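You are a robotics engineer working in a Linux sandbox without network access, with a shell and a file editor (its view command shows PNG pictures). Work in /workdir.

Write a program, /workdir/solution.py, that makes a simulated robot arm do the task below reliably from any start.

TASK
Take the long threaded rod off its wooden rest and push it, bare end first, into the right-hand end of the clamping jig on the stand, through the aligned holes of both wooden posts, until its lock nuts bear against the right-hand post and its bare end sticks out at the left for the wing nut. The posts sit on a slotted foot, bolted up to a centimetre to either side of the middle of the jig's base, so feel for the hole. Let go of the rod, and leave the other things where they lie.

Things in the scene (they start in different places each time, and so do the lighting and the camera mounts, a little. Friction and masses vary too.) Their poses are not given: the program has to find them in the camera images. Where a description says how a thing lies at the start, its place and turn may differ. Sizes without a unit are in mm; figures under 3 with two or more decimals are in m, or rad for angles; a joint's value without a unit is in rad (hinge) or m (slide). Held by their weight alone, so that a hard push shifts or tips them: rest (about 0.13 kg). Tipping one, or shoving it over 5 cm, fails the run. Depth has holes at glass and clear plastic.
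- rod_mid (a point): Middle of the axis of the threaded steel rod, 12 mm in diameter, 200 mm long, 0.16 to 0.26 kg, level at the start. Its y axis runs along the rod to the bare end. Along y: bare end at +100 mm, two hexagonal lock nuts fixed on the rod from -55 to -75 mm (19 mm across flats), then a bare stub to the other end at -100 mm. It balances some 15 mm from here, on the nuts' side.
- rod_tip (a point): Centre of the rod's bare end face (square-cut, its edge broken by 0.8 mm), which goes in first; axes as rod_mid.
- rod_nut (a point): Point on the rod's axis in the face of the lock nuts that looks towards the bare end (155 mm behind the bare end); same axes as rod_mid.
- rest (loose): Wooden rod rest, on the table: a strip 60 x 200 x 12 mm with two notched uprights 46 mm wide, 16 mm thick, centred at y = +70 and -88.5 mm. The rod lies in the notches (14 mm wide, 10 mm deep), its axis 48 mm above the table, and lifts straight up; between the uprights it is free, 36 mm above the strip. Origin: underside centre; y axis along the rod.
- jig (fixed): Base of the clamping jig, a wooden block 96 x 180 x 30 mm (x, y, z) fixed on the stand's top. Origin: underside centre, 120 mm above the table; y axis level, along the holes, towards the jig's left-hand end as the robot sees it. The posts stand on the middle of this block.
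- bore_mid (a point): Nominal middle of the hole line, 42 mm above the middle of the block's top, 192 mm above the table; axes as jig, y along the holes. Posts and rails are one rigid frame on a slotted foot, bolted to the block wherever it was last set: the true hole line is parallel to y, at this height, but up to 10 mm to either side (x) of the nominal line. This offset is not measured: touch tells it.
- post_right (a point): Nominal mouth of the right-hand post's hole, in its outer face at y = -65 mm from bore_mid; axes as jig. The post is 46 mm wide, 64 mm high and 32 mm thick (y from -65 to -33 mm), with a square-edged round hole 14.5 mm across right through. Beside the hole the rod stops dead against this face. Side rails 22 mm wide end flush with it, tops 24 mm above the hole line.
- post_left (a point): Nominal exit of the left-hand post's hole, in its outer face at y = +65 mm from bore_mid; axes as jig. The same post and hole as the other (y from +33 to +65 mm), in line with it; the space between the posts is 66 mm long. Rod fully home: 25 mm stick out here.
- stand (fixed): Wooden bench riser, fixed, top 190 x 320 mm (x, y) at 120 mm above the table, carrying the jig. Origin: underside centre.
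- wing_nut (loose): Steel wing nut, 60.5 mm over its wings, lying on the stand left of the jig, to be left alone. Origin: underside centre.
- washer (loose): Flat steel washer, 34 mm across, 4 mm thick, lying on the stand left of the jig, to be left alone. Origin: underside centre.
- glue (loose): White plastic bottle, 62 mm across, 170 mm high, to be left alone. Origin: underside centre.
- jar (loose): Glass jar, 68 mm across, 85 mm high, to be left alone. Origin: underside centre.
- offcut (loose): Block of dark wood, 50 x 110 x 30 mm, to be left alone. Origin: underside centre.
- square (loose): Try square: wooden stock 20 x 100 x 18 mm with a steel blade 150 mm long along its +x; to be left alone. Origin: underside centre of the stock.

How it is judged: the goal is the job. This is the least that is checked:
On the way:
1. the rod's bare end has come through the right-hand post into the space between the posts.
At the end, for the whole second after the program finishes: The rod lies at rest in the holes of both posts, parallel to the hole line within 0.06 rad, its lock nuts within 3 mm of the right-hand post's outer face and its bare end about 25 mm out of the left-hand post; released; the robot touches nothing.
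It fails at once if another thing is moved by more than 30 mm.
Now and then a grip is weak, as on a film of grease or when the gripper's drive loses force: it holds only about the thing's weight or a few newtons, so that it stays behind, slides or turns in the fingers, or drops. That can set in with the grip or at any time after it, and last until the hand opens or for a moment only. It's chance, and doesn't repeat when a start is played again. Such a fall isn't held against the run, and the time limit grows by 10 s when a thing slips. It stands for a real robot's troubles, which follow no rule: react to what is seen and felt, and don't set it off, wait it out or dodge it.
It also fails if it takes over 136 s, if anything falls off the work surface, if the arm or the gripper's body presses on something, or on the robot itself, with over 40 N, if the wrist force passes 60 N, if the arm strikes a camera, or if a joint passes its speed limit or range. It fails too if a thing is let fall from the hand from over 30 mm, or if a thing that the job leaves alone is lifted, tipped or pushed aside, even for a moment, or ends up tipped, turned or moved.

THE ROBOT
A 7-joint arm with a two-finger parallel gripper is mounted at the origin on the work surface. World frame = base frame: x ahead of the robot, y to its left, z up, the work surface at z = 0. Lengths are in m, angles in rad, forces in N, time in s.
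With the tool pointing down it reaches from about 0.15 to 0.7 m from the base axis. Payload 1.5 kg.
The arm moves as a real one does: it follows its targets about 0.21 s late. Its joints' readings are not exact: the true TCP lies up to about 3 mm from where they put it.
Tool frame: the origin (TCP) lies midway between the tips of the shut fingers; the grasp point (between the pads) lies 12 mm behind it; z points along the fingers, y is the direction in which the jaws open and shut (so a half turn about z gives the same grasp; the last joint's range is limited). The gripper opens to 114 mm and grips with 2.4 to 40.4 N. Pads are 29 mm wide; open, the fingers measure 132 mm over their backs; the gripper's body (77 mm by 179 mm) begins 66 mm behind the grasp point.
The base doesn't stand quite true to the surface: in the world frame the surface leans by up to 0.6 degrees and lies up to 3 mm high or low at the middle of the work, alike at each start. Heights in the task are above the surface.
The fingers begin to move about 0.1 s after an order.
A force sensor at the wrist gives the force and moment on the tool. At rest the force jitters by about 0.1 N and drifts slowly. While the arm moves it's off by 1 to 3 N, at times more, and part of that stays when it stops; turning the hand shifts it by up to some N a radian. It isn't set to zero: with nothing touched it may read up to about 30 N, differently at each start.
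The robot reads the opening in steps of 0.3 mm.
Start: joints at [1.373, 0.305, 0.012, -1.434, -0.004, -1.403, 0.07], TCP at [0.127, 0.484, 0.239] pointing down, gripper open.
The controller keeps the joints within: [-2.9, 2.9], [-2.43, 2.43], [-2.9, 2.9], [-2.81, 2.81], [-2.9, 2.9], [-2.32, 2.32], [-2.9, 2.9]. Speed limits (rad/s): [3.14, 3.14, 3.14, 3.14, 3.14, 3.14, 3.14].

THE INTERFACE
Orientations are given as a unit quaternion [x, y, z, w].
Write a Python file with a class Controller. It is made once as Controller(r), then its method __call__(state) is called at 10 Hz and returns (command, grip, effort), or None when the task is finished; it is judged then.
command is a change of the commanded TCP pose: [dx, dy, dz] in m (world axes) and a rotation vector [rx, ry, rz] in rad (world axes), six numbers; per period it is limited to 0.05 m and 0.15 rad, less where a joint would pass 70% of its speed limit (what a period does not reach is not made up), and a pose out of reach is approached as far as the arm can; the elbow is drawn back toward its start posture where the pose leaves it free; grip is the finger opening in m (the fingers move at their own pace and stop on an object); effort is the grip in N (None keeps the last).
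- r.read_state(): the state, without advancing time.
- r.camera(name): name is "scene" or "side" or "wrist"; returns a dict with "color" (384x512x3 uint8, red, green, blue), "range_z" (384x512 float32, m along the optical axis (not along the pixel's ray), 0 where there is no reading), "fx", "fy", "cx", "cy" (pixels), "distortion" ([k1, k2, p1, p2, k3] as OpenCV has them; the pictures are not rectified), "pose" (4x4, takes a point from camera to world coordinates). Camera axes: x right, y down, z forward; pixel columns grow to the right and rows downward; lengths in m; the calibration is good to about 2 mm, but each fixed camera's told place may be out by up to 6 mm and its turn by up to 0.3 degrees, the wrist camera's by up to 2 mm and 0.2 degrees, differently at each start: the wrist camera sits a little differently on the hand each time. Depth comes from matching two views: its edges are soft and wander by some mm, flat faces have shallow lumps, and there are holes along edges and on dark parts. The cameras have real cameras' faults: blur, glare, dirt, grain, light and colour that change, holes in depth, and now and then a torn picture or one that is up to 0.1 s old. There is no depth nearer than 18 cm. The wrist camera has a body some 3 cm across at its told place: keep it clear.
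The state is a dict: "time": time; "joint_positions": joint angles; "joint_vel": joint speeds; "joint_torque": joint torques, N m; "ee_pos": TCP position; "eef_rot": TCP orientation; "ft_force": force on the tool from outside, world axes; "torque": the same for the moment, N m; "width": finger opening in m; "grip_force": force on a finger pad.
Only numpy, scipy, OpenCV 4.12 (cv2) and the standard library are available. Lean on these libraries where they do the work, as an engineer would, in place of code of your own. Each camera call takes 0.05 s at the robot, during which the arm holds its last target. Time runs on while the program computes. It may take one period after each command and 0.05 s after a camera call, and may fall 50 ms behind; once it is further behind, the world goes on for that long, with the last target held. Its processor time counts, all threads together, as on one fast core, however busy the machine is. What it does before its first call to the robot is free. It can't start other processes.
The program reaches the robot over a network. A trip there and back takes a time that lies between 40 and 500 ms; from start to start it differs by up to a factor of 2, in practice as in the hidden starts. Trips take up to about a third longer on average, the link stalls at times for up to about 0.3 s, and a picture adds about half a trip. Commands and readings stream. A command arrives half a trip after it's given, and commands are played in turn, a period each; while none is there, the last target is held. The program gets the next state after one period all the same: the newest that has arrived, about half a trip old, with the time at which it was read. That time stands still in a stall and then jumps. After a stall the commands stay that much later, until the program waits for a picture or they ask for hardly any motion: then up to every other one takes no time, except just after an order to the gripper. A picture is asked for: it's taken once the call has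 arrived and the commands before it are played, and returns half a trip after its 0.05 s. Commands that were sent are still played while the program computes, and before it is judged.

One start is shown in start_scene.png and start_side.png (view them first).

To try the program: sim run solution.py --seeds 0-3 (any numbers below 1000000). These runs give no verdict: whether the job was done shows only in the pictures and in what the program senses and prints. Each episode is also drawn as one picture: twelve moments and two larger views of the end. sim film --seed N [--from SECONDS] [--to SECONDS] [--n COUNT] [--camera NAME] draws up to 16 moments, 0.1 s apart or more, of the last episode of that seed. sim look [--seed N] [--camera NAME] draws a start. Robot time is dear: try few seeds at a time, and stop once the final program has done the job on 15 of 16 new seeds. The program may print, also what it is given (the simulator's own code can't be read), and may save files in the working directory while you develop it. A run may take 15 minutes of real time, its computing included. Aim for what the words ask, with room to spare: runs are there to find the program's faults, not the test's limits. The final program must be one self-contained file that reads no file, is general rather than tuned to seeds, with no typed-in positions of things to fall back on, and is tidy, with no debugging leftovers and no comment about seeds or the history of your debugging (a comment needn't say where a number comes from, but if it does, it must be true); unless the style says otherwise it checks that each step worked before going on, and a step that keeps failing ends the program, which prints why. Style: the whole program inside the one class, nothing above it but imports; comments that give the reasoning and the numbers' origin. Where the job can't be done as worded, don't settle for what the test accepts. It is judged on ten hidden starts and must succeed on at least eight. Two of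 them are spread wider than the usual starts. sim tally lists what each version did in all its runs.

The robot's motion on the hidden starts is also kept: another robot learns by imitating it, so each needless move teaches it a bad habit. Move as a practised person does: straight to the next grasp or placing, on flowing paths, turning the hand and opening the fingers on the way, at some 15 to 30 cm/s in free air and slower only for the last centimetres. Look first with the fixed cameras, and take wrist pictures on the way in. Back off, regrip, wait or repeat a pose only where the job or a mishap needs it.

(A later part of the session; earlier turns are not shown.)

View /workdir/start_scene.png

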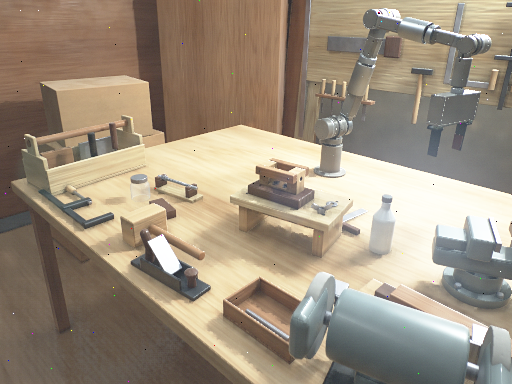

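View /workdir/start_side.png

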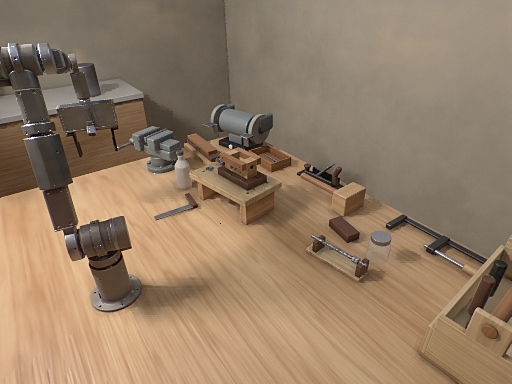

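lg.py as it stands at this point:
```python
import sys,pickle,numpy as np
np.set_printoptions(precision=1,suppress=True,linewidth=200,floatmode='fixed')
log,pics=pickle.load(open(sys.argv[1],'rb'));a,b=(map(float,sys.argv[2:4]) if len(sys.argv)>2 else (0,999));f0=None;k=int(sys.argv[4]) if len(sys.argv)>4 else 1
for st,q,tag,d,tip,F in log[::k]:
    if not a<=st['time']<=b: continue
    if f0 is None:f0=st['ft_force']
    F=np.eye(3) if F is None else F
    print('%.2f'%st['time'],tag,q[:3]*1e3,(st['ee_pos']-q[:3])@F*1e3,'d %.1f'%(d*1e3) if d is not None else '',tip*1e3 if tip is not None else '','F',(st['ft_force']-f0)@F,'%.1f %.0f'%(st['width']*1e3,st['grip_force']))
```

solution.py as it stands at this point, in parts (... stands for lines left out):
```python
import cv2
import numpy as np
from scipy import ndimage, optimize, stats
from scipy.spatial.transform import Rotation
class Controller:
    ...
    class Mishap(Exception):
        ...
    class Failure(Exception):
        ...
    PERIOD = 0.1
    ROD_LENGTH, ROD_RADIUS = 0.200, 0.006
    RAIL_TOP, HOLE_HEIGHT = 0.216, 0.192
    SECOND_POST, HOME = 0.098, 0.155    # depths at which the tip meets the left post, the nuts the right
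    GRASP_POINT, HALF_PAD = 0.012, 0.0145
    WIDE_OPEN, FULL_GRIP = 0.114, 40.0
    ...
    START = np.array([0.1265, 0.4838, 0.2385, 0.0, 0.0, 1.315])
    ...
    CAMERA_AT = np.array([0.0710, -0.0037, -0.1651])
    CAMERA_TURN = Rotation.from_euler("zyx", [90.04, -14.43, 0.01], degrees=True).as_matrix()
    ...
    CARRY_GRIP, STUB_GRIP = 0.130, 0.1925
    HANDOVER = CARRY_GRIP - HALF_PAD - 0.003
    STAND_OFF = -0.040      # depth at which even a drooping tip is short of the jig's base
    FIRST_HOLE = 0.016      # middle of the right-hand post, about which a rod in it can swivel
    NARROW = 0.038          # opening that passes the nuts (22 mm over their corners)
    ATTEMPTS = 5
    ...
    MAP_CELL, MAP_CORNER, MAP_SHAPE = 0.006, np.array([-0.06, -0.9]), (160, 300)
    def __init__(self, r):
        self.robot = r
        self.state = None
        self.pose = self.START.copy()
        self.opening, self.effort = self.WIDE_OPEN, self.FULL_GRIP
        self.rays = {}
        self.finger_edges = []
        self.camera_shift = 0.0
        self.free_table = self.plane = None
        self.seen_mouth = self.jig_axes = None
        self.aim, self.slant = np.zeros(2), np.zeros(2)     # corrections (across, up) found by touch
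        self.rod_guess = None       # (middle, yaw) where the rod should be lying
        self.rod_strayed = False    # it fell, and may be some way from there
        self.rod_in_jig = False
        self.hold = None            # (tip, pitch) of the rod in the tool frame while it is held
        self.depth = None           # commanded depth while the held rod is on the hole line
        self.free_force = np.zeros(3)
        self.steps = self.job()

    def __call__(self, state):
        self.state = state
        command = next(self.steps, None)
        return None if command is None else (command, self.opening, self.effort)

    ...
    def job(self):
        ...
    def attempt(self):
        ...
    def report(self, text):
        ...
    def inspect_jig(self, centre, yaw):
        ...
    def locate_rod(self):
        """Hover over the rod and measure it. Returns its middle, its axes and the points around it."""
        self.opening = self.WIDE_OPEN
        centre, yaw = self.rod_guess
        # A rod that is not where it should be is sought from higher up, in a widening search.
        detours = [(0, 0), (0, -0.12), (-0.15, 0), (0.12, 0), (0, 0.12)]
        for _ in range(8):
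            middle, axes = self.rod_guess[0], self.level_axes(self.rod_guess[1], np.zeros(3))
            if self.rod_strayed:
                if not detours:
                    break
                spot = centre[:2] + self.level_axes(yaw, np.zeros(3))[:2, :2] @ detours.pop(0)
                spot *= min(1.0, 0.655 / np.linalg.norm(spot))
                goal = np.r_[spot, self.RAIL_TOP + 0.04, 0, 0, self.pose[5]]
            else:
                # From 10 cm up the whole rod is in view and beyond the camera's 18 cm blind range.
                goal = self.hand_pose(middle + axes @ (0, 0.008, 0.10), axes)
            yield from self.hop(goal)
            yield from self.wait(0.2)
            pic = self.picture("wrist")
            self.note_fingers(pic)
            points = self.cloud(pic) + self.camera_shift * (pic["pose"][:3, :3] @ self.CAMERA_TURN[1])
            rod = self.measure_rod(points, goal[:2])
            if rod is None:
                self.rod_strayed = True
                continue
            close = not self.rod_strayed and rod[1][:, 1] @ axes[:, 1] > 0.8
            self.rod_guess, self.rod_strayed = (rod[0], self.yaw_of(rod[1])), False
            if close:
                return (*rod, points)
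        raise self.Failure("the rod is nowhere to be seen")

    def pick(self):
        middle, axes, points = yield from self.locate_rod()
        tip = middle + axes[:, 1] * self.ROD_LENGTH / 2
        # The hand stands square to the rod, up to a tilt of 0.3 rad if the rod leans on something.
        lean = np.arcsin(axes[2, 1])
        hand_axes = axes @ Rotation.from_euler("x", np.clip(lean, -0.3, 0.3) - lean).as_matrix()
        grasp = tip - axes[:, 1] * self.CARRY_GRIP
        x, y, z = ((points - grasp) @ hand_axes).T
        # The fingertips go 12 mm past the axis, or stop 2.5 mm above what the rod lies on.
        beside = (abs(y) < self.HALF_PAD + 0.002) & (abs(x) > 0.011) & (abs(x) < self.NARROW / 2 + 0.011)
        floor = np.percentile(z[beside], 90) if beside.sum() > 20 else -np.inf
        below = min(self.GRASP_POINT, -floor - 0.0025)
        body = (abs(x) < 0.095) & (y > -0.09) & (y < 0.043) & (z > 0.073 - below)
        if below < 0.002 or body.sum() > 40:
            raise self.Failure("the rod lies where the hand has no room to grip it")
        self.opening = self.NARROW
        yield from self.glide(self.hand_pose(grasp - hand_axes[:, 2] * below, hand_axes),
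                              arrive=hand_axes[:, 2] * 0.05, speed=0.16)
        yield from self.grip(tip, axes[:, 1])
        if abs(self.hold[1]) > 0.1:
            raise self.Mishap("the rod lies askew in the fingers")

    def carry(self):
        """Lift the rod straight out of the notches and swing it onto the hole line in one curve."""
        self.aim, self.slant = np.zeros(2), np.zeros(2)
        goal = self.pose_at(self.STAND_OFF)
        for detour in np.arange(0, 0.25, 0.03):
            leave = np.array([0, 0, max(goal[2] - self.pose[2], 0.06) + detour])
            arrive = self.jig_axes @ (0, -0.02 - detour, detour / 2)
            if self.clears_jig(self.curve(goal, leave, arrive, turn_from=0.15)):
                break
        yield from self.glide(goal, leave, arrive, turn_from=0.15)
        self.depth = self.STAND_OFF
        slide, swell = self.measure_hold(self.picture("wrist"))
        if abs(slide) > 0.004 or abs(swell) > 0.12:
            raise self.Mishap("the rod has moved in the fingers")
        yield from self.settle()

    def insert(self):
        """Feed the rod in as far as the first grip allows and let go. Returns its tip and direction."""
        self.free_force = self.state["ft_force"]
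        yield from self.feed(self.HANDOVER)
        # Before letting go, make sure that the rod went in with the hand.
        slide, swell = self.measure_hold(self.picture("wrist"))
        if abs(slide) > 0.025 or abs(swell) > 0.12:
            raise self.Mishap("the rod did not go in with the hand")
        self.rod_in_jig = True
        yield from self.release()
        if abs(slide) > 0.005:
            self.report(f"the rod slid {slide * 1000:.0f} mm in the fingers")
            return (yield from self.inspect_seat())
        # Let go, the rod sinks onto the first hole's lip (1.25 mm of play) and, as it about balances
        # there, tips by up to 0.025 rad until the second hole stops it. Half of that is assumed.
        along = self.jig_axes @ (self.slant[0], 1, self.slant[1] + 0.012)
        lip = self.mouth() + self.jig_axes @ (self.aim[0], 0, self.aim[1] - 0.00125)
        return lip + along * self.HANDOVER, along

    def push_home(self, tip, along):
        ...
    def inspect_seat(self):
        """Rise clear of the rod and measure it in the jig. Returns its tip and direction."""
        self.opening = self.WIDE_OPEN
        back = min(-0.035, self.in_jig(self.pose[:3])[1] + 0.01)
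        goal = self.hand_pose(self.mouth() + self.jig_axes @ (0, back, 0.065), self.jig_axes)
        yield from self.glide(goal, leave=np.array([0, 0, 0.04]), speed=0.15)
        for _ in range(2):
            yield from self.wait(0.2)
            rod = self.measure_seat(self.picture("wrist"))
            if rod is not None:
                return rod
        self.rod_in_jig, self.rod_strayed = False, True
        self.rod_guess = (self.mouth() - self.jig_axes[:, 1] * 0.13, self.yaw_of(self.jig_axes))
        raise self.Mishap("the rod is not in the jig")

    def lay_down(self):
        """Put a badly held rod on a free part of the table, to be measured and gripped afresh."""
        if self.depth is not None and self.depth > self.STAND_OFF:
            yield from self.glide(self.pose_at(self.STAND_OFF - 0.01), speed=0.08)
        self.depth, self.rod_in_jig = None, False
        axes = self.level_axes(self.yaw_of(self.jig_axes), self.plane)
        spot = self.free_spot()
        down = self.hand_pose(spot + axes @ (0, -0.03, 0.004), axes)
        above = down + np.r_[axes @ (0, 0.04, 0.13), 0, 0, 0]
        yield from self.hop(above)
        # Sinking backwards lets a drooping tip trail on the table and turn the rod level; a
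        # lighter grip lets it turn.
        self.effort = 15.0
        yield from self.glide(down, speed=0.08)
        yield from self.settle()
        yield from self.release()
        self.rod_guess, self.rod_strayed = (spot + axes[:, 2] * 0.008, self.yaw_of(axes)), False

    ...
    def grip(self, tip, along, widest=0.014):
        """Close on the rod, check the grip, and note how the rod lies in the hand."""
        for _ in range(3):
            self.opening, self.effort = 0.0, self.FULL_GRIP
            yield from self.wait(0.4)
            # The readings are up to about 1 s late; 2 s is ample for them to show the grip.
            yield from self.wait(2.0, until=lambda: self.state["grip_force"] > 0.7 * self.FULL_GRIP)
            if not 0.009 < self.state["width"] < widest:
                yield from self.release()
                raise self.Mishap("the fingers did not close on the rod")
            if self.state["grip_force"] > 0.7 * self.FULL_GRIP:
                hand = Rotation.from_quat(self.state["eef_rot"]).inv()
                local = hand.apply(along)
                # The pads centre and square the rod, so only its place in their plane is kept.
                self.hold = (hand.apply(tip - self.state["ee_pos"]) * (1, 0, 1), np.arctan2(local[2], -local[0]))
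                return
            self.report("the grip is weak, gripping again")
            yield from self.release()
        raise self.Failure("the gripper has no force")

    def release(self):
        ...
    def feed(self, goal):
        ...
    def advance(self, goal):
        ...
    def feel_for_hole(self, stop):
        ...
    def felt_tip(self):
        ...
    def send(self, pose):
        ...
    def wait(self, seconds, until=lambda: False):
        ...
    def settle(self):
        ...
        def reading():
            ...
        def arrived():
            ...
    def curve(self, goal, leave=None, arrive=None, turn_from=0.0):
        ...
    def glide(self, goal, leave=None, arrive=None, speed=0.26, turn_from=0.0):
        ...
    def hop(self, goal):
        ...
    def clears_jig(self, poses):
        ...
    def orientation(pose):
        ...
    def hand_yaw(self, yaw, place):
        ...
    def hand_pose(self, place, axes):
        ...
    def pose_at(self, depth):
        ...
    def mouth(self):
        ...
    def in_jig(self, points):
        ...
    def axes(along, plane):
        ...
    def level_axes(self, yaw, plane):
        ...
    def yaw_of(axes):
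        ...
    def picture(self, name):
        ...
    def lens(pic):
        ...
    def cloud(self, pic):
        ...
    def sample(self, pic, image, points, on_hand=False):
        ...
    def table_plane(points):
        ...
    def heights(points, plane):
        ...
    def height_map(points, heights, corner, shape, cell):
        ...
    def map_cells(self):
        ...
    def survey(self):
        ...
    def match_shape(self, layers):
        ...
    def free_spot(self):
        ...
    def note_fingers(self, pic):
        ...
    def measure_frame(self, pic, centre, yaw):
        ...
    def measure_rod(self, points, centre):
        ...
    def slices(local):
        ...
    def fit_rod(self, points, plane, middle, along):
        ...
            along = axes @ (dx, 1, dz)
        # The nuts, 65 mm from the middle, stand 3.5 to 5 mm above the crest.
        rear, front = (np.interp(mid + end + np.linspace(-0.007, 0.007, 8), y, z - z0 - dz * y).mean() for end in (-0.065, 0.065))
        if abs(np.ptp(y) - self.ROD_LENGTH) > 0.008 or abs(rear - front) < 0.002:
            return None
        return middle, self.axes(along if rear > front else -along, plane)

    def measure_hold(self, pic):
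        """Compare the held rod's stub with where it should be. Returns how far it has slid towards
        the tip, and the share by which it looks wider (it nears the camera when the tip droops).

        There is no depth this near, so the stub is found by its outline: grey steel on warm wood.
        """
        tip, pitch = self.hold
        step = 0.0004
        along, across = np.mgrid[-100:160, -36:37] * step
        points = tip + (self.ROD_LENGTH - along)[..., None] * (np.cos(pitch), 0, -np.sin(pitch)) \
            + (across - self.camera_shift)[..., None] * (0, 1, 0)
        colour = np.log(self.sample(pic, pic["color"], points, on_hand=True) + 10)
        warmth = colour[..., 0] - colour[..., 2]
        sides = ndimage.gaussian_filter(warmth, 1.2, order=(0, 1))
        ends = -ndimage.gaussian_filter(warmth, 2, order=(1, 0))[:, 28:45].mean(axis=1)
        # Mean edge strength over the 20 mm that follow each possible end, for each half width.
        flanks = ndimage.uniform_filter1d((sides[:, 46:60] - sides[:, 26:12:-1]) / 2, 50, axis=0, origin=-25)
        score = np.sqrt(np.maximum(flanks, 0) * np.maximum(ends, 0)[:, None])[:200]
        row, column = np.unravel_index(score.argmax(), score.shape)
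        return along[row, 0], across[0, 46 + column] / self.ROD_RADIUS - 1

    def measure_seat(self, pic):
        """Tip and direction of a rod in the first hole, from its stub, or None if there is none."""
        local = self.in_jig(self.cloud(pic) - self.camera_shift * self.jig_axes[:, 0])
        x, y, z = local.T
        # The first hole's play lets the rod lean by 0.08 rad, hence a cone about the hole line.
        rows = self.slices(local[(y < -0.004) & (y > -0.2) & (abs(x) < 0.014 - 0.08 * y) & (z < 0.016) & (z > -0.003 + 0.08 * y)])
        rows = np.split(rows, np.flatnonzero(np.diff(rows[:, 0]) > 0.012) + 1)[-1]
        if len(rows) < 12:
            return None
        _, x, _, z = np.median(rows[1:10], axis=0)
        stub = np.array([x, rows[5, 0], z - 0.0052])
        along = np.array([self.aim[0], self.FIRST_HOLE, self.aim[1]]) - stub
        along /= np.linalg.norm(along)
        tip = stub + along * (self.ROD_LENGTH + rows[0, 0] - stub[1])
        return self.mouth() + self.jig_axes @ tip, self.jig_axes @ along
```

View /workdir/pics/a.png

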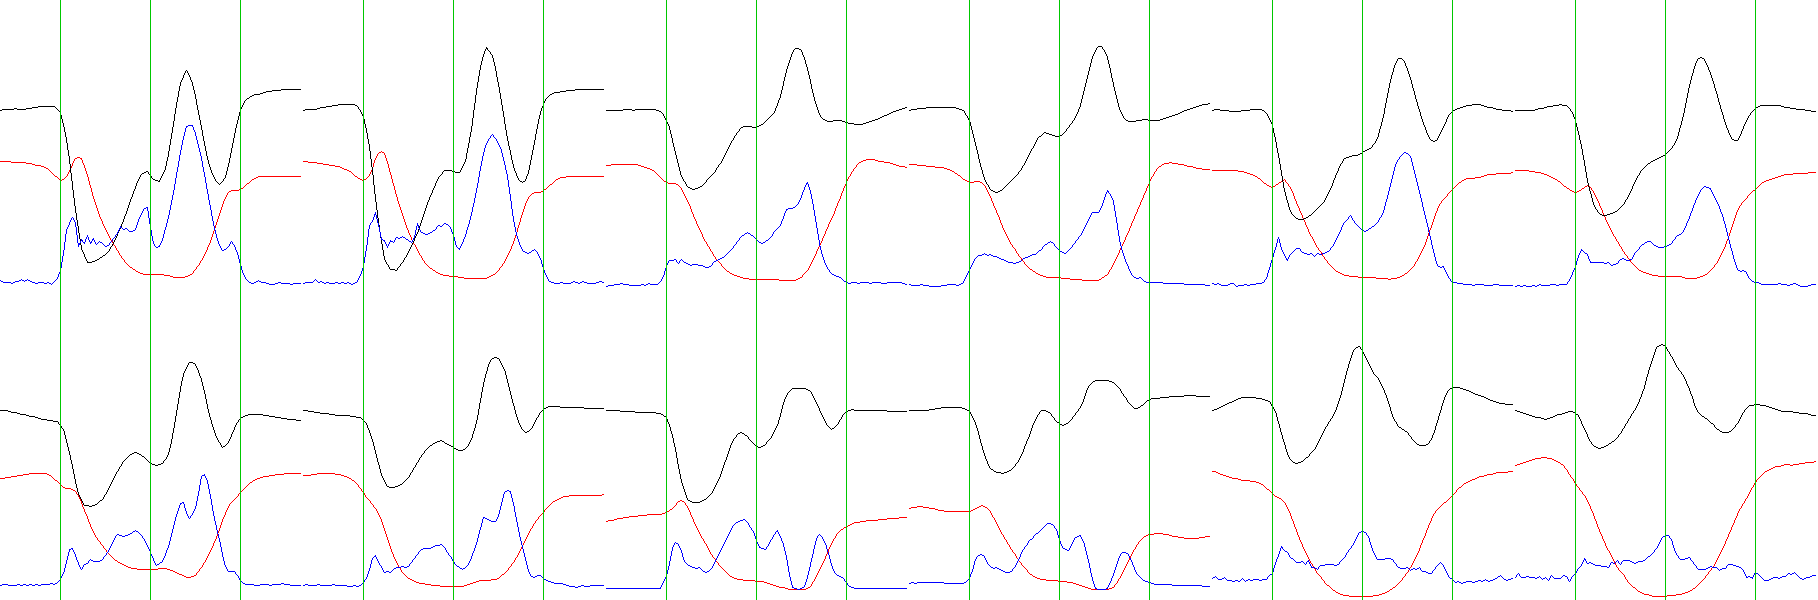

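```bash
cd /workdir; python3 - <<'E'
s=open('solution.py').read()
def rep(a,b):
    global s
    assert s.count(a)==1,a
    s=s.replace(a,b)
rep('''        slide, swell = self.measure_hold(self.picture("wrist"))
        if abs(slide) > 0.004 or abs(swell) > 0.12:
''','''        if abs(self.measure_slide(0.004)) > 0.004:
''')
rep('''        slide, swell = self.measure_hold(self.picture("wrist"))
        if abs(slide) > 0.025 or abs(swell) > 0.12:
''','''        slide = self.measure_slide(0.005)
        if not -0.025 < slide < 0.005:
''')
rep("if abs(slide) > 0.005:\n            self.report(f\"the rod slid {slide * 1000:.0f} mm in","if slide < -0.005:\n            self.report(f\"the rod slid back {-slide * 1000:.0f} mm in")
a=s.index("    def measure_hold");b=s.index("    def measure_seat")
s=s[:a]+'''    def measure_slide(self, tolerance):
        """How far the held rod's stub has moved towards the tip; beyond the tolerance, a second
        picture must agree, as one may be torn. A drooping rod shows too, being foreshortened."""
        slide = self.find_stub(self.picture("wrist"))
        if abs(slide) > tolerance:
            slide = min(slide, self.find_stub(self.picture("wrist")), key=abs)
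        return slide

    def find_stub(self, pic):
        """The stub's end relative to where it should be, infinite if it is not within 4 cm.

        There is no depth this near, so it is found by colour: grey steel against warm wood.
        """
        tip, pitch = self.hold
        along, across = np.mgrid[-100:150, -20:21] * 0.0004
        points = tip + (self.ROD_LENGTH - along)[..., None] * (np.cos(pitch), 0, -np.sin(pitch)) \\
            + (across - self.camera_shift)[..., None] * (0, 1, 0)
        colour = np.log(self.sample(pic, pic["color"], points, on_hand=True) + 10)
        warmth = colour[..., 0] - colour[..., 2]
        # The flanks mirror the wood, so only the middle 5 mm count as steel.
        middle = warmth[:, abs(across[0]) < 0.0025].mean(axis=1)
        beside = np.minimum(warmth[:, :3].mean(axis=1), warmth[:, -3:].mean(axis=1))
        # At the end the middle turns grey, and stays greyer than both sides for the next 20 mm.
        step = ndimage.correlate1d(middle, np.r_[np.ones(6), 0, -np.ones(6)] / 6)
        stripe = ndimage.uniform_filter1d(beside - middle, 50, origin=-25)
        score = np.minimum(step, 2 * stripe)[:200] + 0.1 * step[:200]
        return along[score.argmax(), 0] if score.max() > 0.06 else np.inf

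'''+s[b:]
rep('''        down = self.hand_pose(spot + axes @ (0, -0.03, 0.004), axes)
''','''        # The rod is let go with its nuts 9 mm above the table: the arm overshoots by up to 3 mm,
        # and fingertips that press on the table drag as they open.
        gripped_at = -(self.hold[0][2] - self.CARRY_GRIP * np.tan(self.hold[1]))
        down = self.hand_pose(spot + axes @ (0, -0.03, 0.020 - np.clip(gripped_at, 0, self.GRASP_POINT)), axes)
''')
rep('''        # Sinking backwards lets a drooping tip trail on the table and turn the rod level; a
        # lighter grip lets it turn.
        self.effort = 15.0
''','''        # Sinking backwards lets a drooping tip trail on the table and turn the rod level.
''')
rep("self.opening, self.effort = self.WIDE_OPEN, self.FULL_GRIP","self.opening = self.WIDE_OPEN")
rep("self.opening, self.effort = 0.0, self.FULL_GRIP","self.opening = 0.0")
rep("self.opening, self.effort)","self.opening, self.FULL_GRIP)")
rep("-floor - 0.0025)","-floor - 0.003)");rep("stop 2.5 mm above","stop 3 mm above")
open('solution.py','w').write(s)
m=open('mk.py').read()
a=m.index("    def measure_hold");b=m.index("    def measure_seat")
m=m[:a]+'''    def find_stub(s,p):
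        m=super().find_stub(p); s.report('slide %.1f shift %.2f'%(m*1e3,s.camera_shift*1e3)); return m
'''+m[b:]
open('mk.py','w').write(m)
E
python3 - <<'E'
import sys;sys.path.insert(0,'/workdir')
import pickle
from solution import Controller
s=Controller(None)
for pic,h,sh in pickle.load(open('/workdir/data/held.pkl','rb')):
    s.hold=h;s.camera_shift=sh;print(s.find_stub(pic),end=' ')
E
rm data/run_*; python3 mk.py; sim run dev.py --seeds 2-5
```

```text
0.0016 -0.0012000000000000001 0.0004 0.0004 -0.0004 -0.0008 -0.0004 -0.0008 -0.0004 0.0 0.002 0.0016 seed 2: ran (28.75 s, 0.53 s of it while the program computed)
  peaks (forces smoothed over 0.04 s; joint_speed as a share of its limit): {'wrist_N': 9.24, 'joint_speed': 0.3}
  printed:
     13.2 s: slide -0.8 shift -1.05
     19.5 s: advance True tip [ -0.2 109.7  -0. ] F [-0.1 -0.2 -0.2]
     20.1 s: slide -0.8 shift -1.05
     25.0 s: advance False tip [  1.1 157.5  -1.2] F [-1.2 -4.6  0.3]
     27.3 s: seat (array([  0.3, 154. ,   2.4]), array([  2. , 999.8,  17.3]))
     27.3 s: the rod is home and the hand is clear
    /workdir/data/run_1405316.pkl
seed 3: ran (30.21 s, 0.56 s of it while the program computed)
  peaks (forces smoothed over 0.04 s; joint_speed as a share of its limit): {'wrist_N': 10.12, 'joint_speed': 0.26}
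  printed:
     13.7 s: slide 1.2 shift -0.95
     20.9 s: advance True tip [  0. 109.   0.] F [-1.  -0.5  0.9]
     21.5 s: slide 1.2 shift -0.95
     26.3 s: advance False tip [  1.  154.4  -1.7] F [-0.1 -4.7 -1.4]
     28.7 s: seat (array([  1.9, 153.9,   2.9]), array([ 13.6, 999.7,  20.7]))
     28.7 s: the rod is home and the hand is clear
    /workdir/data/run_1404544.pkl
seed 4: ran (33.85 s, 0.53 s of it while the program computed)
  peaks (forces smoothed over 0.04 s; joint_speed as a share of its limit): {'wrist_N': 7.07, 'joint_speed': 0.32}
  printed:
     16.2 s: slide 0.0 shift -0.70
     23.7 s: advance True tip [ -0.  109.3   0. ] F [-0.  -0.3 -0.1]
     24.5 s: slide 0.0 shift -0.70
     29.7 s: advance False tip [  1.1 155.8  -1.4] F [-2.9 -4.1 -0.2]
     32.2 s: seat (array([  2.2, 154. ,   1.5]), array([ 16.2, 999.8,  11. ]))
     32.2 s: the rod is home and the hand is clear
    /workdir/data/run_1402115.pkl
seed 5: ran (32.36 s, 0.43 s of it while the program computed)
  peaks (forces smoothed over 0.04 s; joint_speed as a share of its limit): {'wrist_N': 8.67, 'joint_speed': 0.4}
  printed:
     15.6 s: slide 1.6 shift -1.25
     22.6 s: advance True tip [  0.2 109.5   0. ] F [ 0.1 -0.4 -0. ]
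     23.4 s: slide 1.6 shift -1.25
     28.4 s: advance False tip [  1.3 154.   -2.1] F [-3.2 -5.7  0.5]
     30.9 s: seat (array([  0.6, 154. ,   2.2]), array([  4.5, 999.9,  16. ]))
     30.9 s: the rod is home and the hand is clear
    /workdir/data/run_1392340.pkl
seed 2 drawn, picture: /workdir/pics/film_22_2.png
seed 3 drawn, picture: /workdir/pics/film_22_3.png
seed 4 drawn, picture: /workdir/pics/film_22_4.png
seed 5 drawn, picture: /workdir/pics/film_22_5.png
4 run
```

View /workdir/pics/film_22_3.png

```bash
cd /workdir; python3 lg.py data/run_1404544.pkl 12.5 30
```

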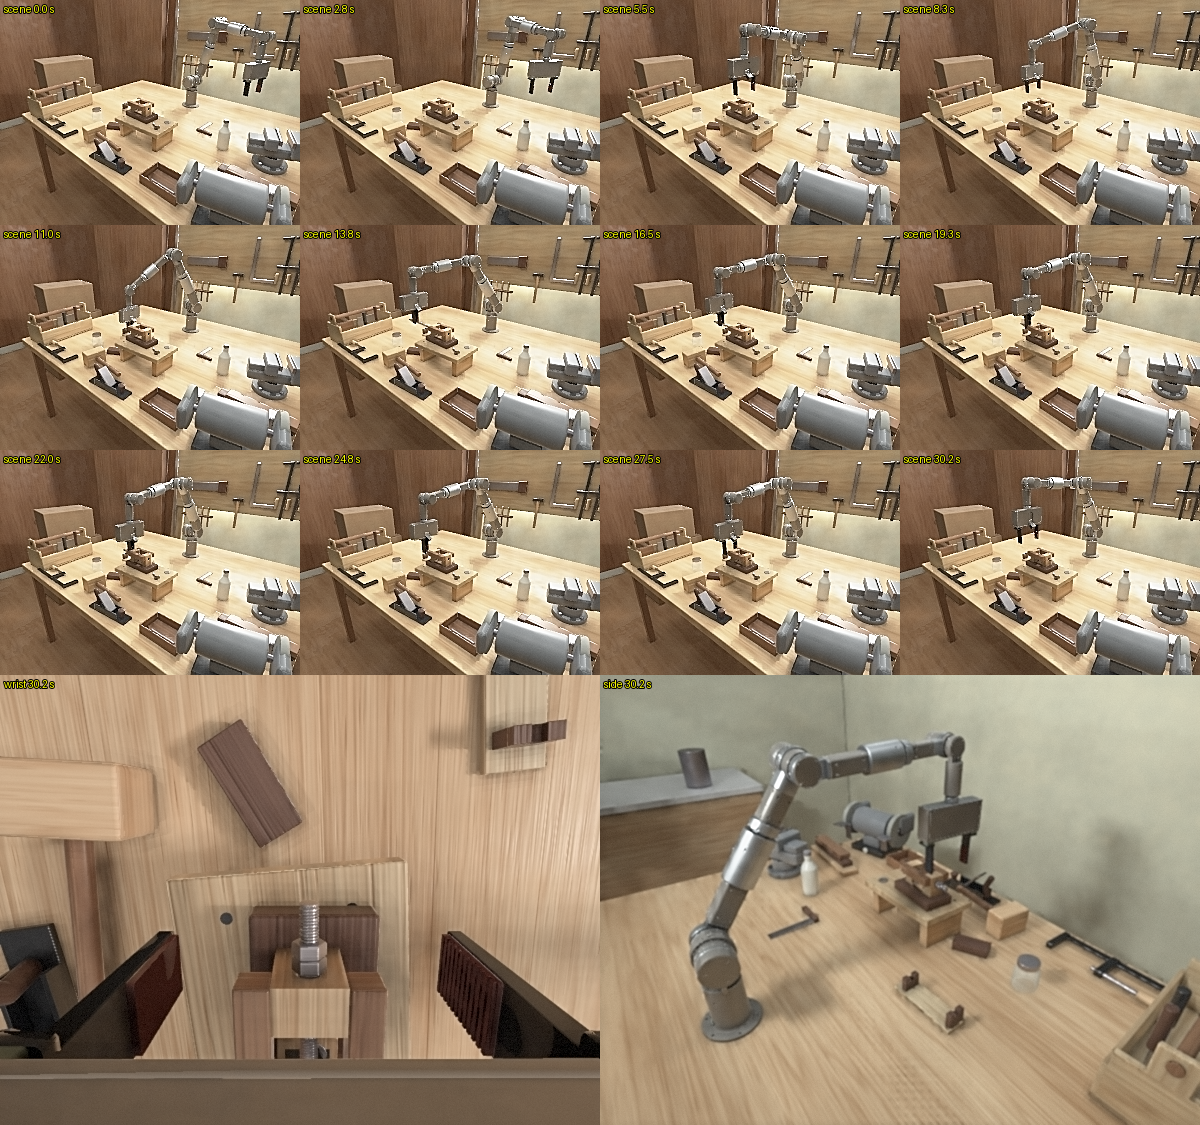

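```text
12.57 carry/glide [ 610.3 -196.9  180.2] [-148.2  -68.3  -57.2]  [-169.8 -118.6  -57.2] F [0.0 0.0 0.0] 11.2 40
12.67 carry/glide [ 617.0 -191.1  180.4] [-137.0  -68.0  -40.9]  [-151.0 -112.2  -41.0] F [-0.1  0.9  0.8] 11.2 40
12.74 carry/glide [ 618.7 -188.1  180.5] [-124.5  -65.4  -31.5]  [-136.0 -106.3  -31.6] F [ 0.1  0.9 -0.1] 11.2 40
12.87 carry/glide [ 618.7 -187.7  180.5] [-99.6 -55.4 -19.3]  [-109.0  -95.7  -19.3] F [-0.4  0.4 -0.1] 11.2 40
12.97 insert/feed/advance/advance [ 618.8 -185.7  180.5] [-77.0 -47.7 -11.5] d -38.0 [ -1.1 -40.8   0.2] F [0.2 1.3 0.1] 11.2 40
13.77 insert/feed/advance/advance [ 618.9 -181.7  180.5] [-0.6 -6.7  0.2] d -34.0 [ -0.5 -40.7   0.1] F [-0.4  0.3  0.1] 11.2 40
13.82 insert/feed/advance/advance [ 619.2 -175.7  180.5] [ -0.5 -12.6   0.1] d -28.0 [ -0.3 -40.6   0.1] F [-0.2  0.3  0.0] 11.2 40
13.93 insert/feed/advance/advance [ 619.4 -169.8  180.6] [ -0.3 -18.4   0.1] d -22.1 [ -0.1 -40.5   0.0] F [-0.2  0.6 -0.2] 11.2 40
13.99 insert/feed/advance/advance [ 619.6 -164.9  180.6] [ -0.2 -23.2   0.0] d -17.3 [ -0.1 -40.4  -0.0] F [-0.3  0.5  0.1] 11.2 40
14.17 insert/feed/advance/advance [ 619.7 -161.2  180.6] [ -0.1 -26.7   0.0] d -13.5 [ -0.0 -40.2  -0.0] F [-0.4  0.6 -0.0] 11.2 40
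14.28 insert/feed/advance/advance [ 619.9 -158.3  180.6] [  0.2 -28.8  -0.0] d -10.7 [  0.3 -39.5  -0.0] F [-0.3  0.6 -0.2] 11.2 40
14.37 insert/feed/advance/advance [ 619.9 -156.3  180.6] [  0.7 -29.9  -0.1] d -8.6 [  1.2 -38.5  -0.1] F [-0.0  0.5  0.3] 11.2 40
14.47 insert/feed/advance/advance [ 620.0 -153.6  180.6] [  0.4 -29.2  -2.0] d -6.0 [  1.1 -35.2  -2.1] F [-0.3  0.0 -0.4] 11.2 40
14.58 insert/feed/advance/advance [ 620.1 -151.3  180.6] [  0.6 -23.5  -2.6] d -3.6 [  0.8 -27.1  -2.4] F [ 0.1  0.1 -0.0] 11.2 40
14.68 insert/feed/advance/advance [ 620.2 -150.0  180.6] [  0.8 -18.3  -1.7] d -2.3 [  0.6 -20.6  -1.6] F [-0.2 -0.0 -0.3] 11.2 40
14.78 insert/feed/advance/advance [ 620.2 -148.7  180.6] [  1.1 -13.3  -0.9] d -1.0 [  0.4 -14.3  -0.7] F [-0.1  0.8 -0.2] 11.2 40
14.88 insert/feed/advance/advance [ 620.3 -147.4  180.7] [  0.5 -13.6  -0.3] d 0.3 [  0.1 -13.3  -0.3] F [-0.5  0.3  0.1] 11.2 40
14.93 insert/feed/advance/advance [ 620.3 -146.1  180.7] [  0.3 -14.2  -0.2] d 1.6 [  0.1 -12.6  -0.2] F [-0.4  0.3  0.0] 11.2 40
14.93 insert/feed/advance/advance [ 620.4 -144.8  180.7] [  0.3 -15.5  -0.2] d 2.9 [  0.1 -12.6  -0.2] F [-0.4  0.3  0.0] 11.2 40
15.15 insert/feed/advance/advance [ 620.4 -143.5  180.7] [  0.0 -12.5   0.0] d 4.2 [ 0.0 -8.3  0.0] F [0.1 0.7 0.3] 11.2 40
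15.24 insert/feed/advance/advance [ 620.5 -142.2  180.7] [  0.0 -11.6   0.1] d 5.5 [ 0.0 -6.1  0.1] F [-0.6  0.4  0.1] 11.2 40
15.34 insert/feed/advance/advance [ 620.5 -140.9  180.7] [  0.1 -10.6   0.1] d 6.8 [ 0.0 -3.8  0.1] F [-0.2  0.9 -0.1] 11.2 40
15.44 insert/feed/advance/advance [ 620.6 -139.6  180.7] [  0.1 -11.0   0.0] d 8.1 [ 0.0 -2.9  0.0] F [-0.2  0.2 -0.2] 11.2 40
15.53 insert/feed/advance/advance [ 620.6 -138.3  180.7] [ -0.0 -11.8   0.0] d 9.4 [-0.0 -2.3  0.0] F [ 0.0  0.2 -0.1] 11.2 40
15.63 insert/feed/advance/advance [ 620.7 -137.4  180.7] [ -0.0 -11.6   0.0] d 10.0 [-0.0 -1.2  0.0] F [0.1 0.5 0.2] 11.2 40
15.73 insert/feed/advance/advance [ 620.7 -137.7  180.7] [ -0.1 -10.8   0.1] d 10.0 [ 0.0 -0.8 -0.0] F [ 0.2 -0.2  0.0] 11.2 40
15.87 insert/feed/advance/advance [ 620.7 -137.7  180.7] [ -0.6 -11.3   0.0] d 10.0 [ 0.0 -1.2 -0.0] F [-0.1 -0.1 -0.3] 11.2 40
15.97 insert/feed/advance/advance [ 620.7 -137.7  180.7] [ -0.5 -10.7   0.2] d 10.0 [-0.0 -0.6 -0.3] F [ 0.2 -1.2  0.1] 11.2 40
16.03 insert/feed/advance/advance [ 620.7 -137.7  180.7] [ -0.6 -10.7   0.4] d 10.0 [-0.1 -0.6 -0.5] F [-0.4 -1.3  0.0] 11.2 40
16.13 insert/feed/advance/advance [ 620.7 -137.7  180.7] [ -0.7 -10.5   0.8] d 10.0 [-0.1 -0.4 -0.5] F [-0.0 -1.8  0.2] 11.2 40
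16.23 insert/feed/advance/advance [ 620.7 -137.7  180.7] [-1.0 -9.9  0.8] d 10.0 [-0.3  0.2 -0.5] F [ 0.4 -2.1  0.7] 11.2 40
16.32 insert/feed/advance/advance [ 620.7 -135.7  180.7] [-1.0 -7.8  0.5] d 12.0 [-0.8  4.2  0.3] F [-0.4 -1.5  0.1] 11.2 40
16.47 insert/feed/advance/advance [ 620.9 -131.7  180.7] [ 0.6  5.4 -0.9] d 16.0 [-1.4 21.2  1.2] F [ 0.1  4.8 -0.4] 11.2 40
16.56 insert/feed/advance/advance [ 621.1 -125.7  180.7] [ 1.6 -5.3 -0.5] d 22.0 [-0.6 16.6  0.3] F [0.1 0.2 0.3] 11.2 40
16.65 insert/feed/advance/advance [ 621.4 -119.7  180.8] [ -0.3 -14.7  -0.3] d 28.0 [-1.3 13.3  0.2] F [-0.6 -0.2  0.1] 11.2 40
16.77 insert/feed/advance/advance [ 621.6 -114.3  180.8] [  0.1 -20.9  -0.2] d 33.4 [-0.6 12.5  0.2] F [-0.1  0.6 -0.1] 11.2 40
16.85 insert/feed/advance/advance [ 621.7 -110.1  180.8] [ -0.1 -25.3  -0.1] d 37.6 [-0.7 12.3  0.2] F [-0.4  0.7 -0.1] 11.2 40
16.93 insert/feed/advance/advance [ 621.9 -107.1  180.8] [  0.0 -28.4  -0.0] d 40.7 [-0.6 12.3  0.2] F [-0.4  0.8  0.2] 11.2 40
17.03 insert/feed/advance/advance [ 621.9 -105.3  180.8] [  0.1 -30.1   0.0] d 42.3 [-0.5 12.3  0.1] F [-0.5  0.7  0.3] 11.2 40
17.14 insert/feed/advance/advance [ 621.9 -105.3  180.8] [ -0.0 -30.1   0.0] d 42.3 [-0.5 12.3  0.1] F [-0.6  0.9 -0.0] 11.2 40
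17.25 insert/feed/advance/advance [ 621.9 -105.1  180.8] [ -0.5 -30.3   0.1] d 42.3 [-0.4 12.3  0.0] F [-0.6  0.4  0.2] 11.2 40
17.37 insert/feed/advance/advance [ 622.0 -104.4  180.8] [ -1.2 -30.6   0.2] d 42.7 [-0.3 12.7 -0.2] F [-1.0 -1.3  0.5] 11.2 40
17.48 insert/feed/advance/advance [ 622.1 -101.7  180.8] [ -0.8 -25.8   0.2] d 45.7 [-0.2 20.2 -0.0] F [-0.7  0.3  0.0] 11.2 40
17.54 insert/feed/advance/advance [622.2 -97.5 180.9] [ -0.6 -25.2   0.1] d 50.0 [-0.1 25.1 -0.0] F [-1.2  0.2  0.2] 11.2 40
17.62 insert/feed/advance/advance [622.4 -93.0 180.9] [ -0.3 -24.5   0.1] d 54.5 [-0.1 30.2  0.0] F [-1.0  0.7  0.6] 11.2 40
17.73 insert/feed/advance/advance [622.6 -88.1 180.9] [  0.0 -22.6   0.1] d 59.5 [-0.2 37.0  0.0] F [-0.2  0.3  0.9] 11.2 40
17.85 insert/feed/advance/advance [622.8 -83.1 180.9] [  0.3 -22.4  -0.0] d 64.6 [-0.3 42.3  0.1] F [-1.1  0.8  0.6] 11.2 40
17.98 insert/feed/advance/advance [623.0 -79.1 180.9] [  0.0 -26.0   0.1] d 68.6 [-0.2 42.6  0.0] F [-0.9  0.4  0.6] 11.2 40
18.07 insert/feed/advance/advance [623.1 -76.2 181.0] [ -0.1 -28.8   0.0] d 71.5 [-0.1 42.7  0.0] F [-1.1  0.4  0.5] 11.2 40
18.18 insert/feed/advance/advance [623.1 -74.8 181.0] [ -0.4 -30.3  -0.0] d 72.7 [ 0.0 42.7 -0.0] F [-0.8  0.2  0.5] 11.2 40
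18.26 insert/feed/advance/advance [623.2 -73.2 181.0] [ -0.4 -30.4   0.1] d 74.1 [ 0.1 44.1 -0.1] F [-0.6  0.1  0.3] 11.2 40
18.38 insert/feed/advance/advance [623.3 -69.9 181.0] [ -0.3 -27.6   0.0] d 77.6 [ 0.1 50.2 -0.0] F [-1.5  0.4  0.7] 11.2 40
18.48 insert/feed/advance/advance [623.5 -66.0 181.0] [ -0.1 -26.2   0.0] d 81.6 [ 0.0 55.6  0.0] F [-1.4  0.5  0.6] 11.2 40
18.57 insert/feed/advance/advance [623.6 -61.7 181.0] [ -0.1 -25.1   0.0] d 85.9 [ 0.0 60.9  0.1] F [-1.1  0.4  0.5] 11.2 40
18.59 insert/feed/advance/advance [623.8 -58.3 181.0] [ -0.1 -27.7   0.0] d 89.3 [-0.0 61.8  0.1] F [-1.0  0.5  0.7] 11.2 40
18.69 insert/feed/advance/advance [623.9 -55.0 181.1] [ -0.0 -26.4   0.0] d 92.7 [-0.0 66.4  0.1] F [-1.6  0.5  0.4] 11.2 40
18.84 insert/feed/advance/advance [624.0 -53.0 181.1] [  0.0 -23.6   0.0] d 94.7 [-0.1 71.2  0.1] F [-1.6  0.3  0.6] 11.2 40
18.98 insert/feed/advance/advance [624.0 -51.7 181.1] [ -0.0 -22.3   0.0] d 96.0 [-0.0 73.8  0.0] F [-1.4  0.3  0.9] 11.2 40
19.06 insert/feed/advance/advance [624.1 -50.4 181.1] [ -0.1 -22.7   0.1] d 97.3 [ 0.0 74.7 -0.1] F [-1.2 -0.5  0.8] 11.2 40
19.16 insert/feed/advance/advance [624.1 -49.1 181.1] [ -0.1 -20.6   0.1] d 98.6 [ 0.1 78.1 -0.0] F [-1.1  0.1  0.2] 11.2 40
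19.28 insert/feed/advance/advance [624.2 -47.8 181.1] [ -0.0 -16.7   0.0] d 99.9 [ 0.0 83.2  0.0] F [-1.5 -0.1  0.8] 11.2 40
19.37 insert/feed/advance/advance [624.2 -46.5 181.1] [ -0.0 -14.8   0.0] d 101.2 [ 0.0 86.5  0.0] F [-1.5  0.0  0.7] 11.2 40
19.47 insert/feed/advance/advance [624.3 -45.2 181.1] [ -0.0 -12.6   0.0] d 102.5 [ 0.0 90.0  0.1] F [-1.3  0.3  0.5] 11.2 40
19.56 insert/feed/advance/advance [624.3 -43.9 181.1] [  0.0 -11.3   0.0] d 103.8 [-0.0 92.5  0.1] F [-1.0  0.4  0.7] 11.2 40
19.68 insert/feed/advance/advance [624.4 -42.6 181.1] [ -0.0 -10.4   0.0] d 105.1 [-0.0 94.8  0.0] F [-1.2  0.4  0.8] 11.2 40
19.77 insert/feed/advance/advance [624.4 -41.3 181.1] [ -0.0 -10.3   0.0] d 106.4 [ 0.0 96.2  0.0] F [-1.2 -0.2  0.9] 11.2 40
19.88 insert/feed/advance/advance [624.5 -40.0 181.1] [ -0.0 -10.2   0.0] d 107.7 [ 0.0 97.5  0.0] F [-1.2  0.4  0.8] 11.2 40
19.98 insert/feed/advance/advance [624.5 -39.5 181.1] [-0.0 -9.5  0.0] d 108.0 [ 0.0 98.9  0.0] F [-1.6  0.2  1.0] 11.2 40
20.07 insert/feed/advance/advance [624.5 -39.8 181.1] [ 0.0 -7.8  0.0] d 108.0 [  0.0 100.2   0.0] F [-1.5  0.4  0.5] 11.2 40
20.18 insert/feed/advance/advance [624.6 -37.8 181.1] [ 0.0 -8.5  0.0] d 110.0 [  0.0 101.5   0.0] F [-1.4  0.0  0.3] 11.2 40
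20.25 insert/feed/advance/advance [624.7 -35.5 181.1] [ 0.0 -9.7  0.0] d 112.2 [  0.0 102.5   0.0] F [-1.4 -0.1  0.6] 11.2 40
20.33 insert/feed/advance/advance [624.7 -35.0 181.1] [ 0.0 -9.2  0.0] d 112.5 [  0.0 103.6   0.0] F [-1.6  0.2  0.6] 11.2 40
20.43 insert/feed/advance/advance [624.7 -35.3 181.1] [ 0.0 -7.6  0.0] d 112.5 [  0.0 104.9   0.0] F [-1.4  0.0  0.6] 11.2 40
20.57 insert/feed/advance/advance [624.7 -35.3 181.1] [ 0.0 -5.9  0.0] d 112.5 [  0.0 106.6   0.0] F [-1.1  0.2  0.7] 11.2 40
20.65 insert/feed/advance/advance [624.7 -35.3 181.1] [ 0.0 -5.0  0.0] d 112.5 [  0.0 107.5   0.0] F [-1.3  0.2  0.6] 11.2 40
20.77 insert/feed/advance/advance [624.7 -35.3 181.1] [ 0.0 -4.5  0.0] d 112.5 [  0.0 108.0   0.0] F [-1.6 -0.0  0.5] 11.2 40
20.87 insert/release/wait [624.7 -35.3 181.1] [ 0.0 -3.5  0.0]   F [-1.2  0.2  0.8] 11.2 40
21.62 insert/release/wait [624.7 -35.3 181.1] [0.1 0.1 0.0]   F [-1.3  0.0  0.6] 11.2 40
21.72 insert/release/wait [624.7 -35.3 181.1] [0.1 0.2 0.0]   F [-1.3  0.1  0.8] 11.2 40
21.82 push_home/glide [624.7 -35.5 181.1] [0.1 0.4 0.0]   F [-1.2  0.0  0.7] 11.2 40
21.92 push_home/glide [624.6 -37.7 181.0] [0.1 2.6 0.1]   F [-1.2 -0.0  0.6] 11.2 40
22.02 push_home/glide [624.4 -42.9 180.8] [0.4 7.9 0.4]   F [-0.9  0.5  1.5] 13.2 0
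22.12 push_home/glide [624.1 -51.2 180.5] [ 1.3 16.5  1.2]   F [-0.0  0.3  2.2] 21.7 0
22.22 push_home/glide [623.7 -61.3 180.0] [ 1.1 27.1  1.5]   F [-0.3  0.5  2.1] 32.6 0
22.32 push_home/glide [623.3 -71.8 179.6] [ 0.7 38.1  1.9]   F [-0.2  0.7  2.3] 37.5 0
22.42 push_home/glide [622.9 -82.0 179.1] [ 0.5 48.7  2.4]   F [-0.2  0.5  2.4] 37.8 0
22.52 push_home/glide [622.5 -90.2 178.8] [ 0.4 57.7  2.7]   F [-0.1  0.7  2.5] 37.8 0
22.62 push_home/glide [622.3 -95.5 178.6] [ 0.3 59.5  2.9]   F [0.1 0.8 2.4] 37.8 0
22.71 push_home/glide [622.2 -97.6 178.5] [ 0.1 56.7  3.0]   F [0.1 0.7 2.7] 38.2 0
22.81 push_home/glide [622.2 -97.9 178.5] [-0.3 49.7  3.0]   F [-0.2  0.7  2.2] 38.2 0
22.92 push_home/grip/wait [622.2 -97.9 178.5] [-0.9 40.2  3.0]   F [-0.2  1.3  2.8] 38.2 0
23.01 push_home/grip/wait [622.2 -97.9 178.5] [-1.4 31.0  2.8]   F [0.3 0.5 2.1] 38.2 0
23.10 push_home/grip/wait [622.2 -97.9 178.5] [-0.8 21.7  2.1]   F [-0.7  1.1  2.1] 38.2 0
23.21 push_home/grip/wait [622.2 -97.9 178.5] [-0.6 11.6  1.2]   F [0.1 0.6 2.7] 38.2 0
23.28 push_home/grip/wait [622.2 -97.9 178.5] [-0.6  5.0  0.7]   F [0.3 0.8 2.3] 38.2 0
23.43 push_home/grip/wait [622.2 -97.9 178.5] [-0.5  0.1  0.2]   F [0.2 0.8 1.9] 38.2 0
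23.48 push_home/grip/wait [622.2 -97.9 178.5] [-0.5 -0.7  0.2]   F [-0.1  0.8  2.1] 37.2 0
23.58 push_home/grip/wait [622.2 -97.9 178.5] [-0.3 -0.9  0.1]   F [-0.1  0.6  2.1] 28.3 0
23.71 push_home/grip/wait [622.2 -97.9 178.5] [-0.2 -0.4  0.0]   F [-0.2  0.7  2.2] 14.5 0
23.81 push_home/feed/advance/advance [622.3 -96.0 179.1] [-0.5 -2.2 -0.6] d 114.5 [ -0.7 112.5   0.1] F [-0.8  0.5  2.3] 11.2 40
23.90 push_home/feed/advance/advance [622.5 -92.1 179.6] [-0.5 -6.1 -1.1] d 118.5 [ -0.7 112.5   0.1] F [-0.7  0.3  2.5] 11.2 40
23.96 push_home/feed/advance/advance [622.7 -86.2 180.0] [ -0.5 -12.0  -1.5] d 124.5 [ -0.7 112.5   0.1] F [-0.9  0.2  2.4] 11.2 40
24.08 push_home/feed/advance/advance [622.9 -80.2 180.2] [ -0.5 -17.9  -1.7] d 130.5 [ -0.7 112.5   0.1] F [-0.8  0.3  2.5] 11.2 40
24.18 push_home/feed/advance/advance [623.1 -75.4 180.4] [ -0.4 -22.8  -1.9] d 135.4 [ -0.6 112.5   0.2] F [-1.3  0.1  2.5] 11.2 40
24.28 push_home/feed/advance/advance [623.3 -71.6 180.6] [ -0.4 -26.5  -2.0] d 139.2 [ -0.5 112.5   0.1] F [-1.3  0.0  2.7] 11.2 40
24.40 push_home/feed/advance/advance [623.4 -69.1 180.6] [ -0.3 -29.1  -2.1] d 141.8 [ -0.3 112.5   0.1] F [-1.6  0.2  2.7] 11.2 40
24.48 push_home/feed/advance/advance [623.4 -68.0 180.7] [ -0.3 -30.2  -2.1] d 142.6 [ -0.1 112.6  -0.1] F [-1.8 -0.1  2.6] 11.2 40
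24.62 push_home/feed/advance/advance [623.5 -65.6 180.8] [  0.1 -29.7  -1.9] d 145.0 [  0.3 115.5  -1.0] F [-1.9 -0.6  3.7] 11.2 40
24.73 push_home/feed/advance/advance [623.6 -62.9 180.8] [  0.3 -29.0  -1.7] d 147.8 [  0.6 119.0  -1.9] F [-2.9 -0.8  4.2] 11.2 40
24.82 push_home/feed/advance/advance [623.7 -60.1 180.8] [  0.2 -28.2  -1.6] d 150.7 [  0.9 122.7  -2.2] F [-2.7 -1.2  4.0] 11.2 40
24.88 push_home/feed/advance/advance [623.8 -58.6 180.8] [  0.2 -25.4  -1.4] d 152.2 [  0.8 126.9  -1.9] F [-2.7 -0.7  4.4] 11.2 40
24.98 push_home/feed/advance/advance [623.8 -57.3 180.9] [  0.3 -19.3  -1.2] d 153.5 [  0.3 134.3  -1.1] F [-2.9 -0.1  3.8] 11.2 40
25.10 push_home/feed/advance/advance [623.9 -56.0 180.9] [  0.3 -11.9  -1.1] d 154.8 [  0.0 142.8   0.6] F [-2.6  0.2  3.5] 11.2 40
25.20 push_home/feed/advance/advance [623.9 -54.8 180.9] [  0.3 -11.5  -0.8] d 156.1 [  0.0 144.6   0.4] F [-2.7 -0.4  3.3] 11.2 40
25.32 push_home/feed/advance/advance [624.0 -53.5 180.9] [  0.3 -11.4  -0.6] d 157.4 [  0.0 146.0   0.1] F [-2.5 -0.7  3.2] 11.2 40
25.42 push_home/feed/advance/advance [624.0 -52.2 180.9] [  0.2 -10.3  -0.5] d 158.7 [  0.0 148.4   0.1] F [-2.4 -0.2  2.8] 11.2 40
25.52 push_home/feed/advance/advance [624.1 -50.9 180.9] [ 0.2 -9.0 -0.4] d 160.0 [  0.0 151.0   0.2] F [-2.3 -0.4  2.7] 11.2 40
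25.59 push_home/feed/advance/advance [624.1 -49.6 180.9] [ 0.2 -9.3 -0.3] d 161.3 [  0.1 151.9   0.1] F [-2.3 -0.4  2.8] 11.2 40
25.72 push_home/feed/advance/advance [624.2 -48.3 180.9] [ 0.1 -9.3 -0.2] d 162.6 [  0.1 153.3   0.0] F [-2.1 -0.5  2.6] 11.2 40
25.82 push_home/feed/advance/advance [624.2 -47.5 180.9] [ 0.1 -9.1 -0.1] d 163.0 [  0.2 154.2  -0.1] F [-2.0 -0.6  2.3] 11.2 40
25.91 push_home/feed/advance/advance [624.2 -47.9 180.9] [ 0.1 -8.8 -0.0] d 163.0 [  0.2 154.2  -0.6] F [-1.9 -0.8  2.4] 11.2 40
25.94 push_home/feed/advance/advance [624.2 -47.9 180.9] [ 0.1 -8.8  0.0] d 163.0 [  0.1 154.2  -0.8] F [-2.0 -0.9  2.0] 11.2 40
26.12 push_home/feed/advance/advance [624.2 -47.9 180.9] [-0.1 -8.8  0.1] d 163.0 [  0.6 154.3  -1.2] F [-1.6 -1.0  1.6] 11.2 40
26.22 push_home/feed/advance/advance [624.2 -47.9 180.9] [-0.1 -8.8  0.1] d 163.0 [  0.8 154.3  -1.5] F [-1.3 -2.4  1.2] 11.2 40
26.32 push_home/release/wait [624.2 -47.9 180.9] [-0.1 -8.7  0.1]   F [-0.9 -4.2  1.0] 11.2 40
26.42 push_home/release/wait [624.2 -47.9 180.9] [-0.1 -8.7  0.1]   F [-0.9 -5.4  0.5] 11.2 40
26.50 push_home/release/wait [624.2 -47.9 180.9] [-0.1 -8.7  0.1]   F [-0.9 -5.8  0.7] 11.2 40
26.60 inspect_seat/glide [624.2 -47.9 181.2] [-0.1 -8.7 -0.1]   F [-0.9 -5.9  0.8] 11.2 40
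26.65 inspect_seat/glide [624.2 -47.9 183.2] [-0.1 -8.7 -2.2]   F [-1.1 -6.1  0.6] 11.2 40
26.82 inspect_seat/glide [624.2 -47.9 188.2] [-0.1 -8.7 -7.2]   F [-0.8 -5.9  0.6] 11.2 40
26.92 inspect_seat/glide [624.2 -48.1 196.6] [  0.4  -3.5 -15.8]   F [0.1 1.4 0.7] 14.1 3
27.02 inspect_seat/glide [624.2 -48.6 207.5] [  3.4  -3.2 -26.2]   F [ 1.5 -3.9  1.8] 25.0 2
27.12 inspect_seat/glide [624.1 -49.4 219.5] [ -0.5   1.4 -38.4]   F [-1.2 -1.1  2.4] 35.2 0
27.20 inspect_seat/glide [624.1 -50.7 231.4] [  2.5  11.2 -50.8]   F [ 2.4  1.5 -0.2] 39.2 0
27.30 inspect_seat/glide [624.0 -51.9 242.3] [ -0.5  15.1 -61.6]   F [-1.1  1.2  1.5] 49.4 0
27.42 inspect_seat/glide [624.0 -52.8 250.6] [ -1.1  11.2 -69.0]   F [0.2 1.0 1.7] 62.2 0
27.48 inspect_seat/glide [624.0 -53.2 255.6] [ -1.9   9.4 -71.8]   F [0.1 0.5 1.5] 69.7 0
27.60 inspect_seat/glide [623.9 -53.4 257.6] [  0.7   7.7 -65.5]   F [0.9 0.5 1.4] 82.9 0
27.72 inspect_seat/glide [623.9 -53.4 257.9] [ -0.4   6.1 -54.4]   F [ 0.0 -0.0  3.2] 96.1 0
27.77 inspect_seat/wait [623.9 -53.4 257.9] [ -0.5   5.4 -47.9]   F [-0.6 -0.3  2.6] 102.6 0
27.88 inspect_seat/wait [623.9 -53.4 257.9] [ -0.1   4.7 -36.5]   F [-0.1  1.0  1.7] 112.2 0
27.99  [623.9 -53.4 257.9] [  0.1   3.2 -23.6]   F [0.3 0.4 2.0] 113.8 0
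```

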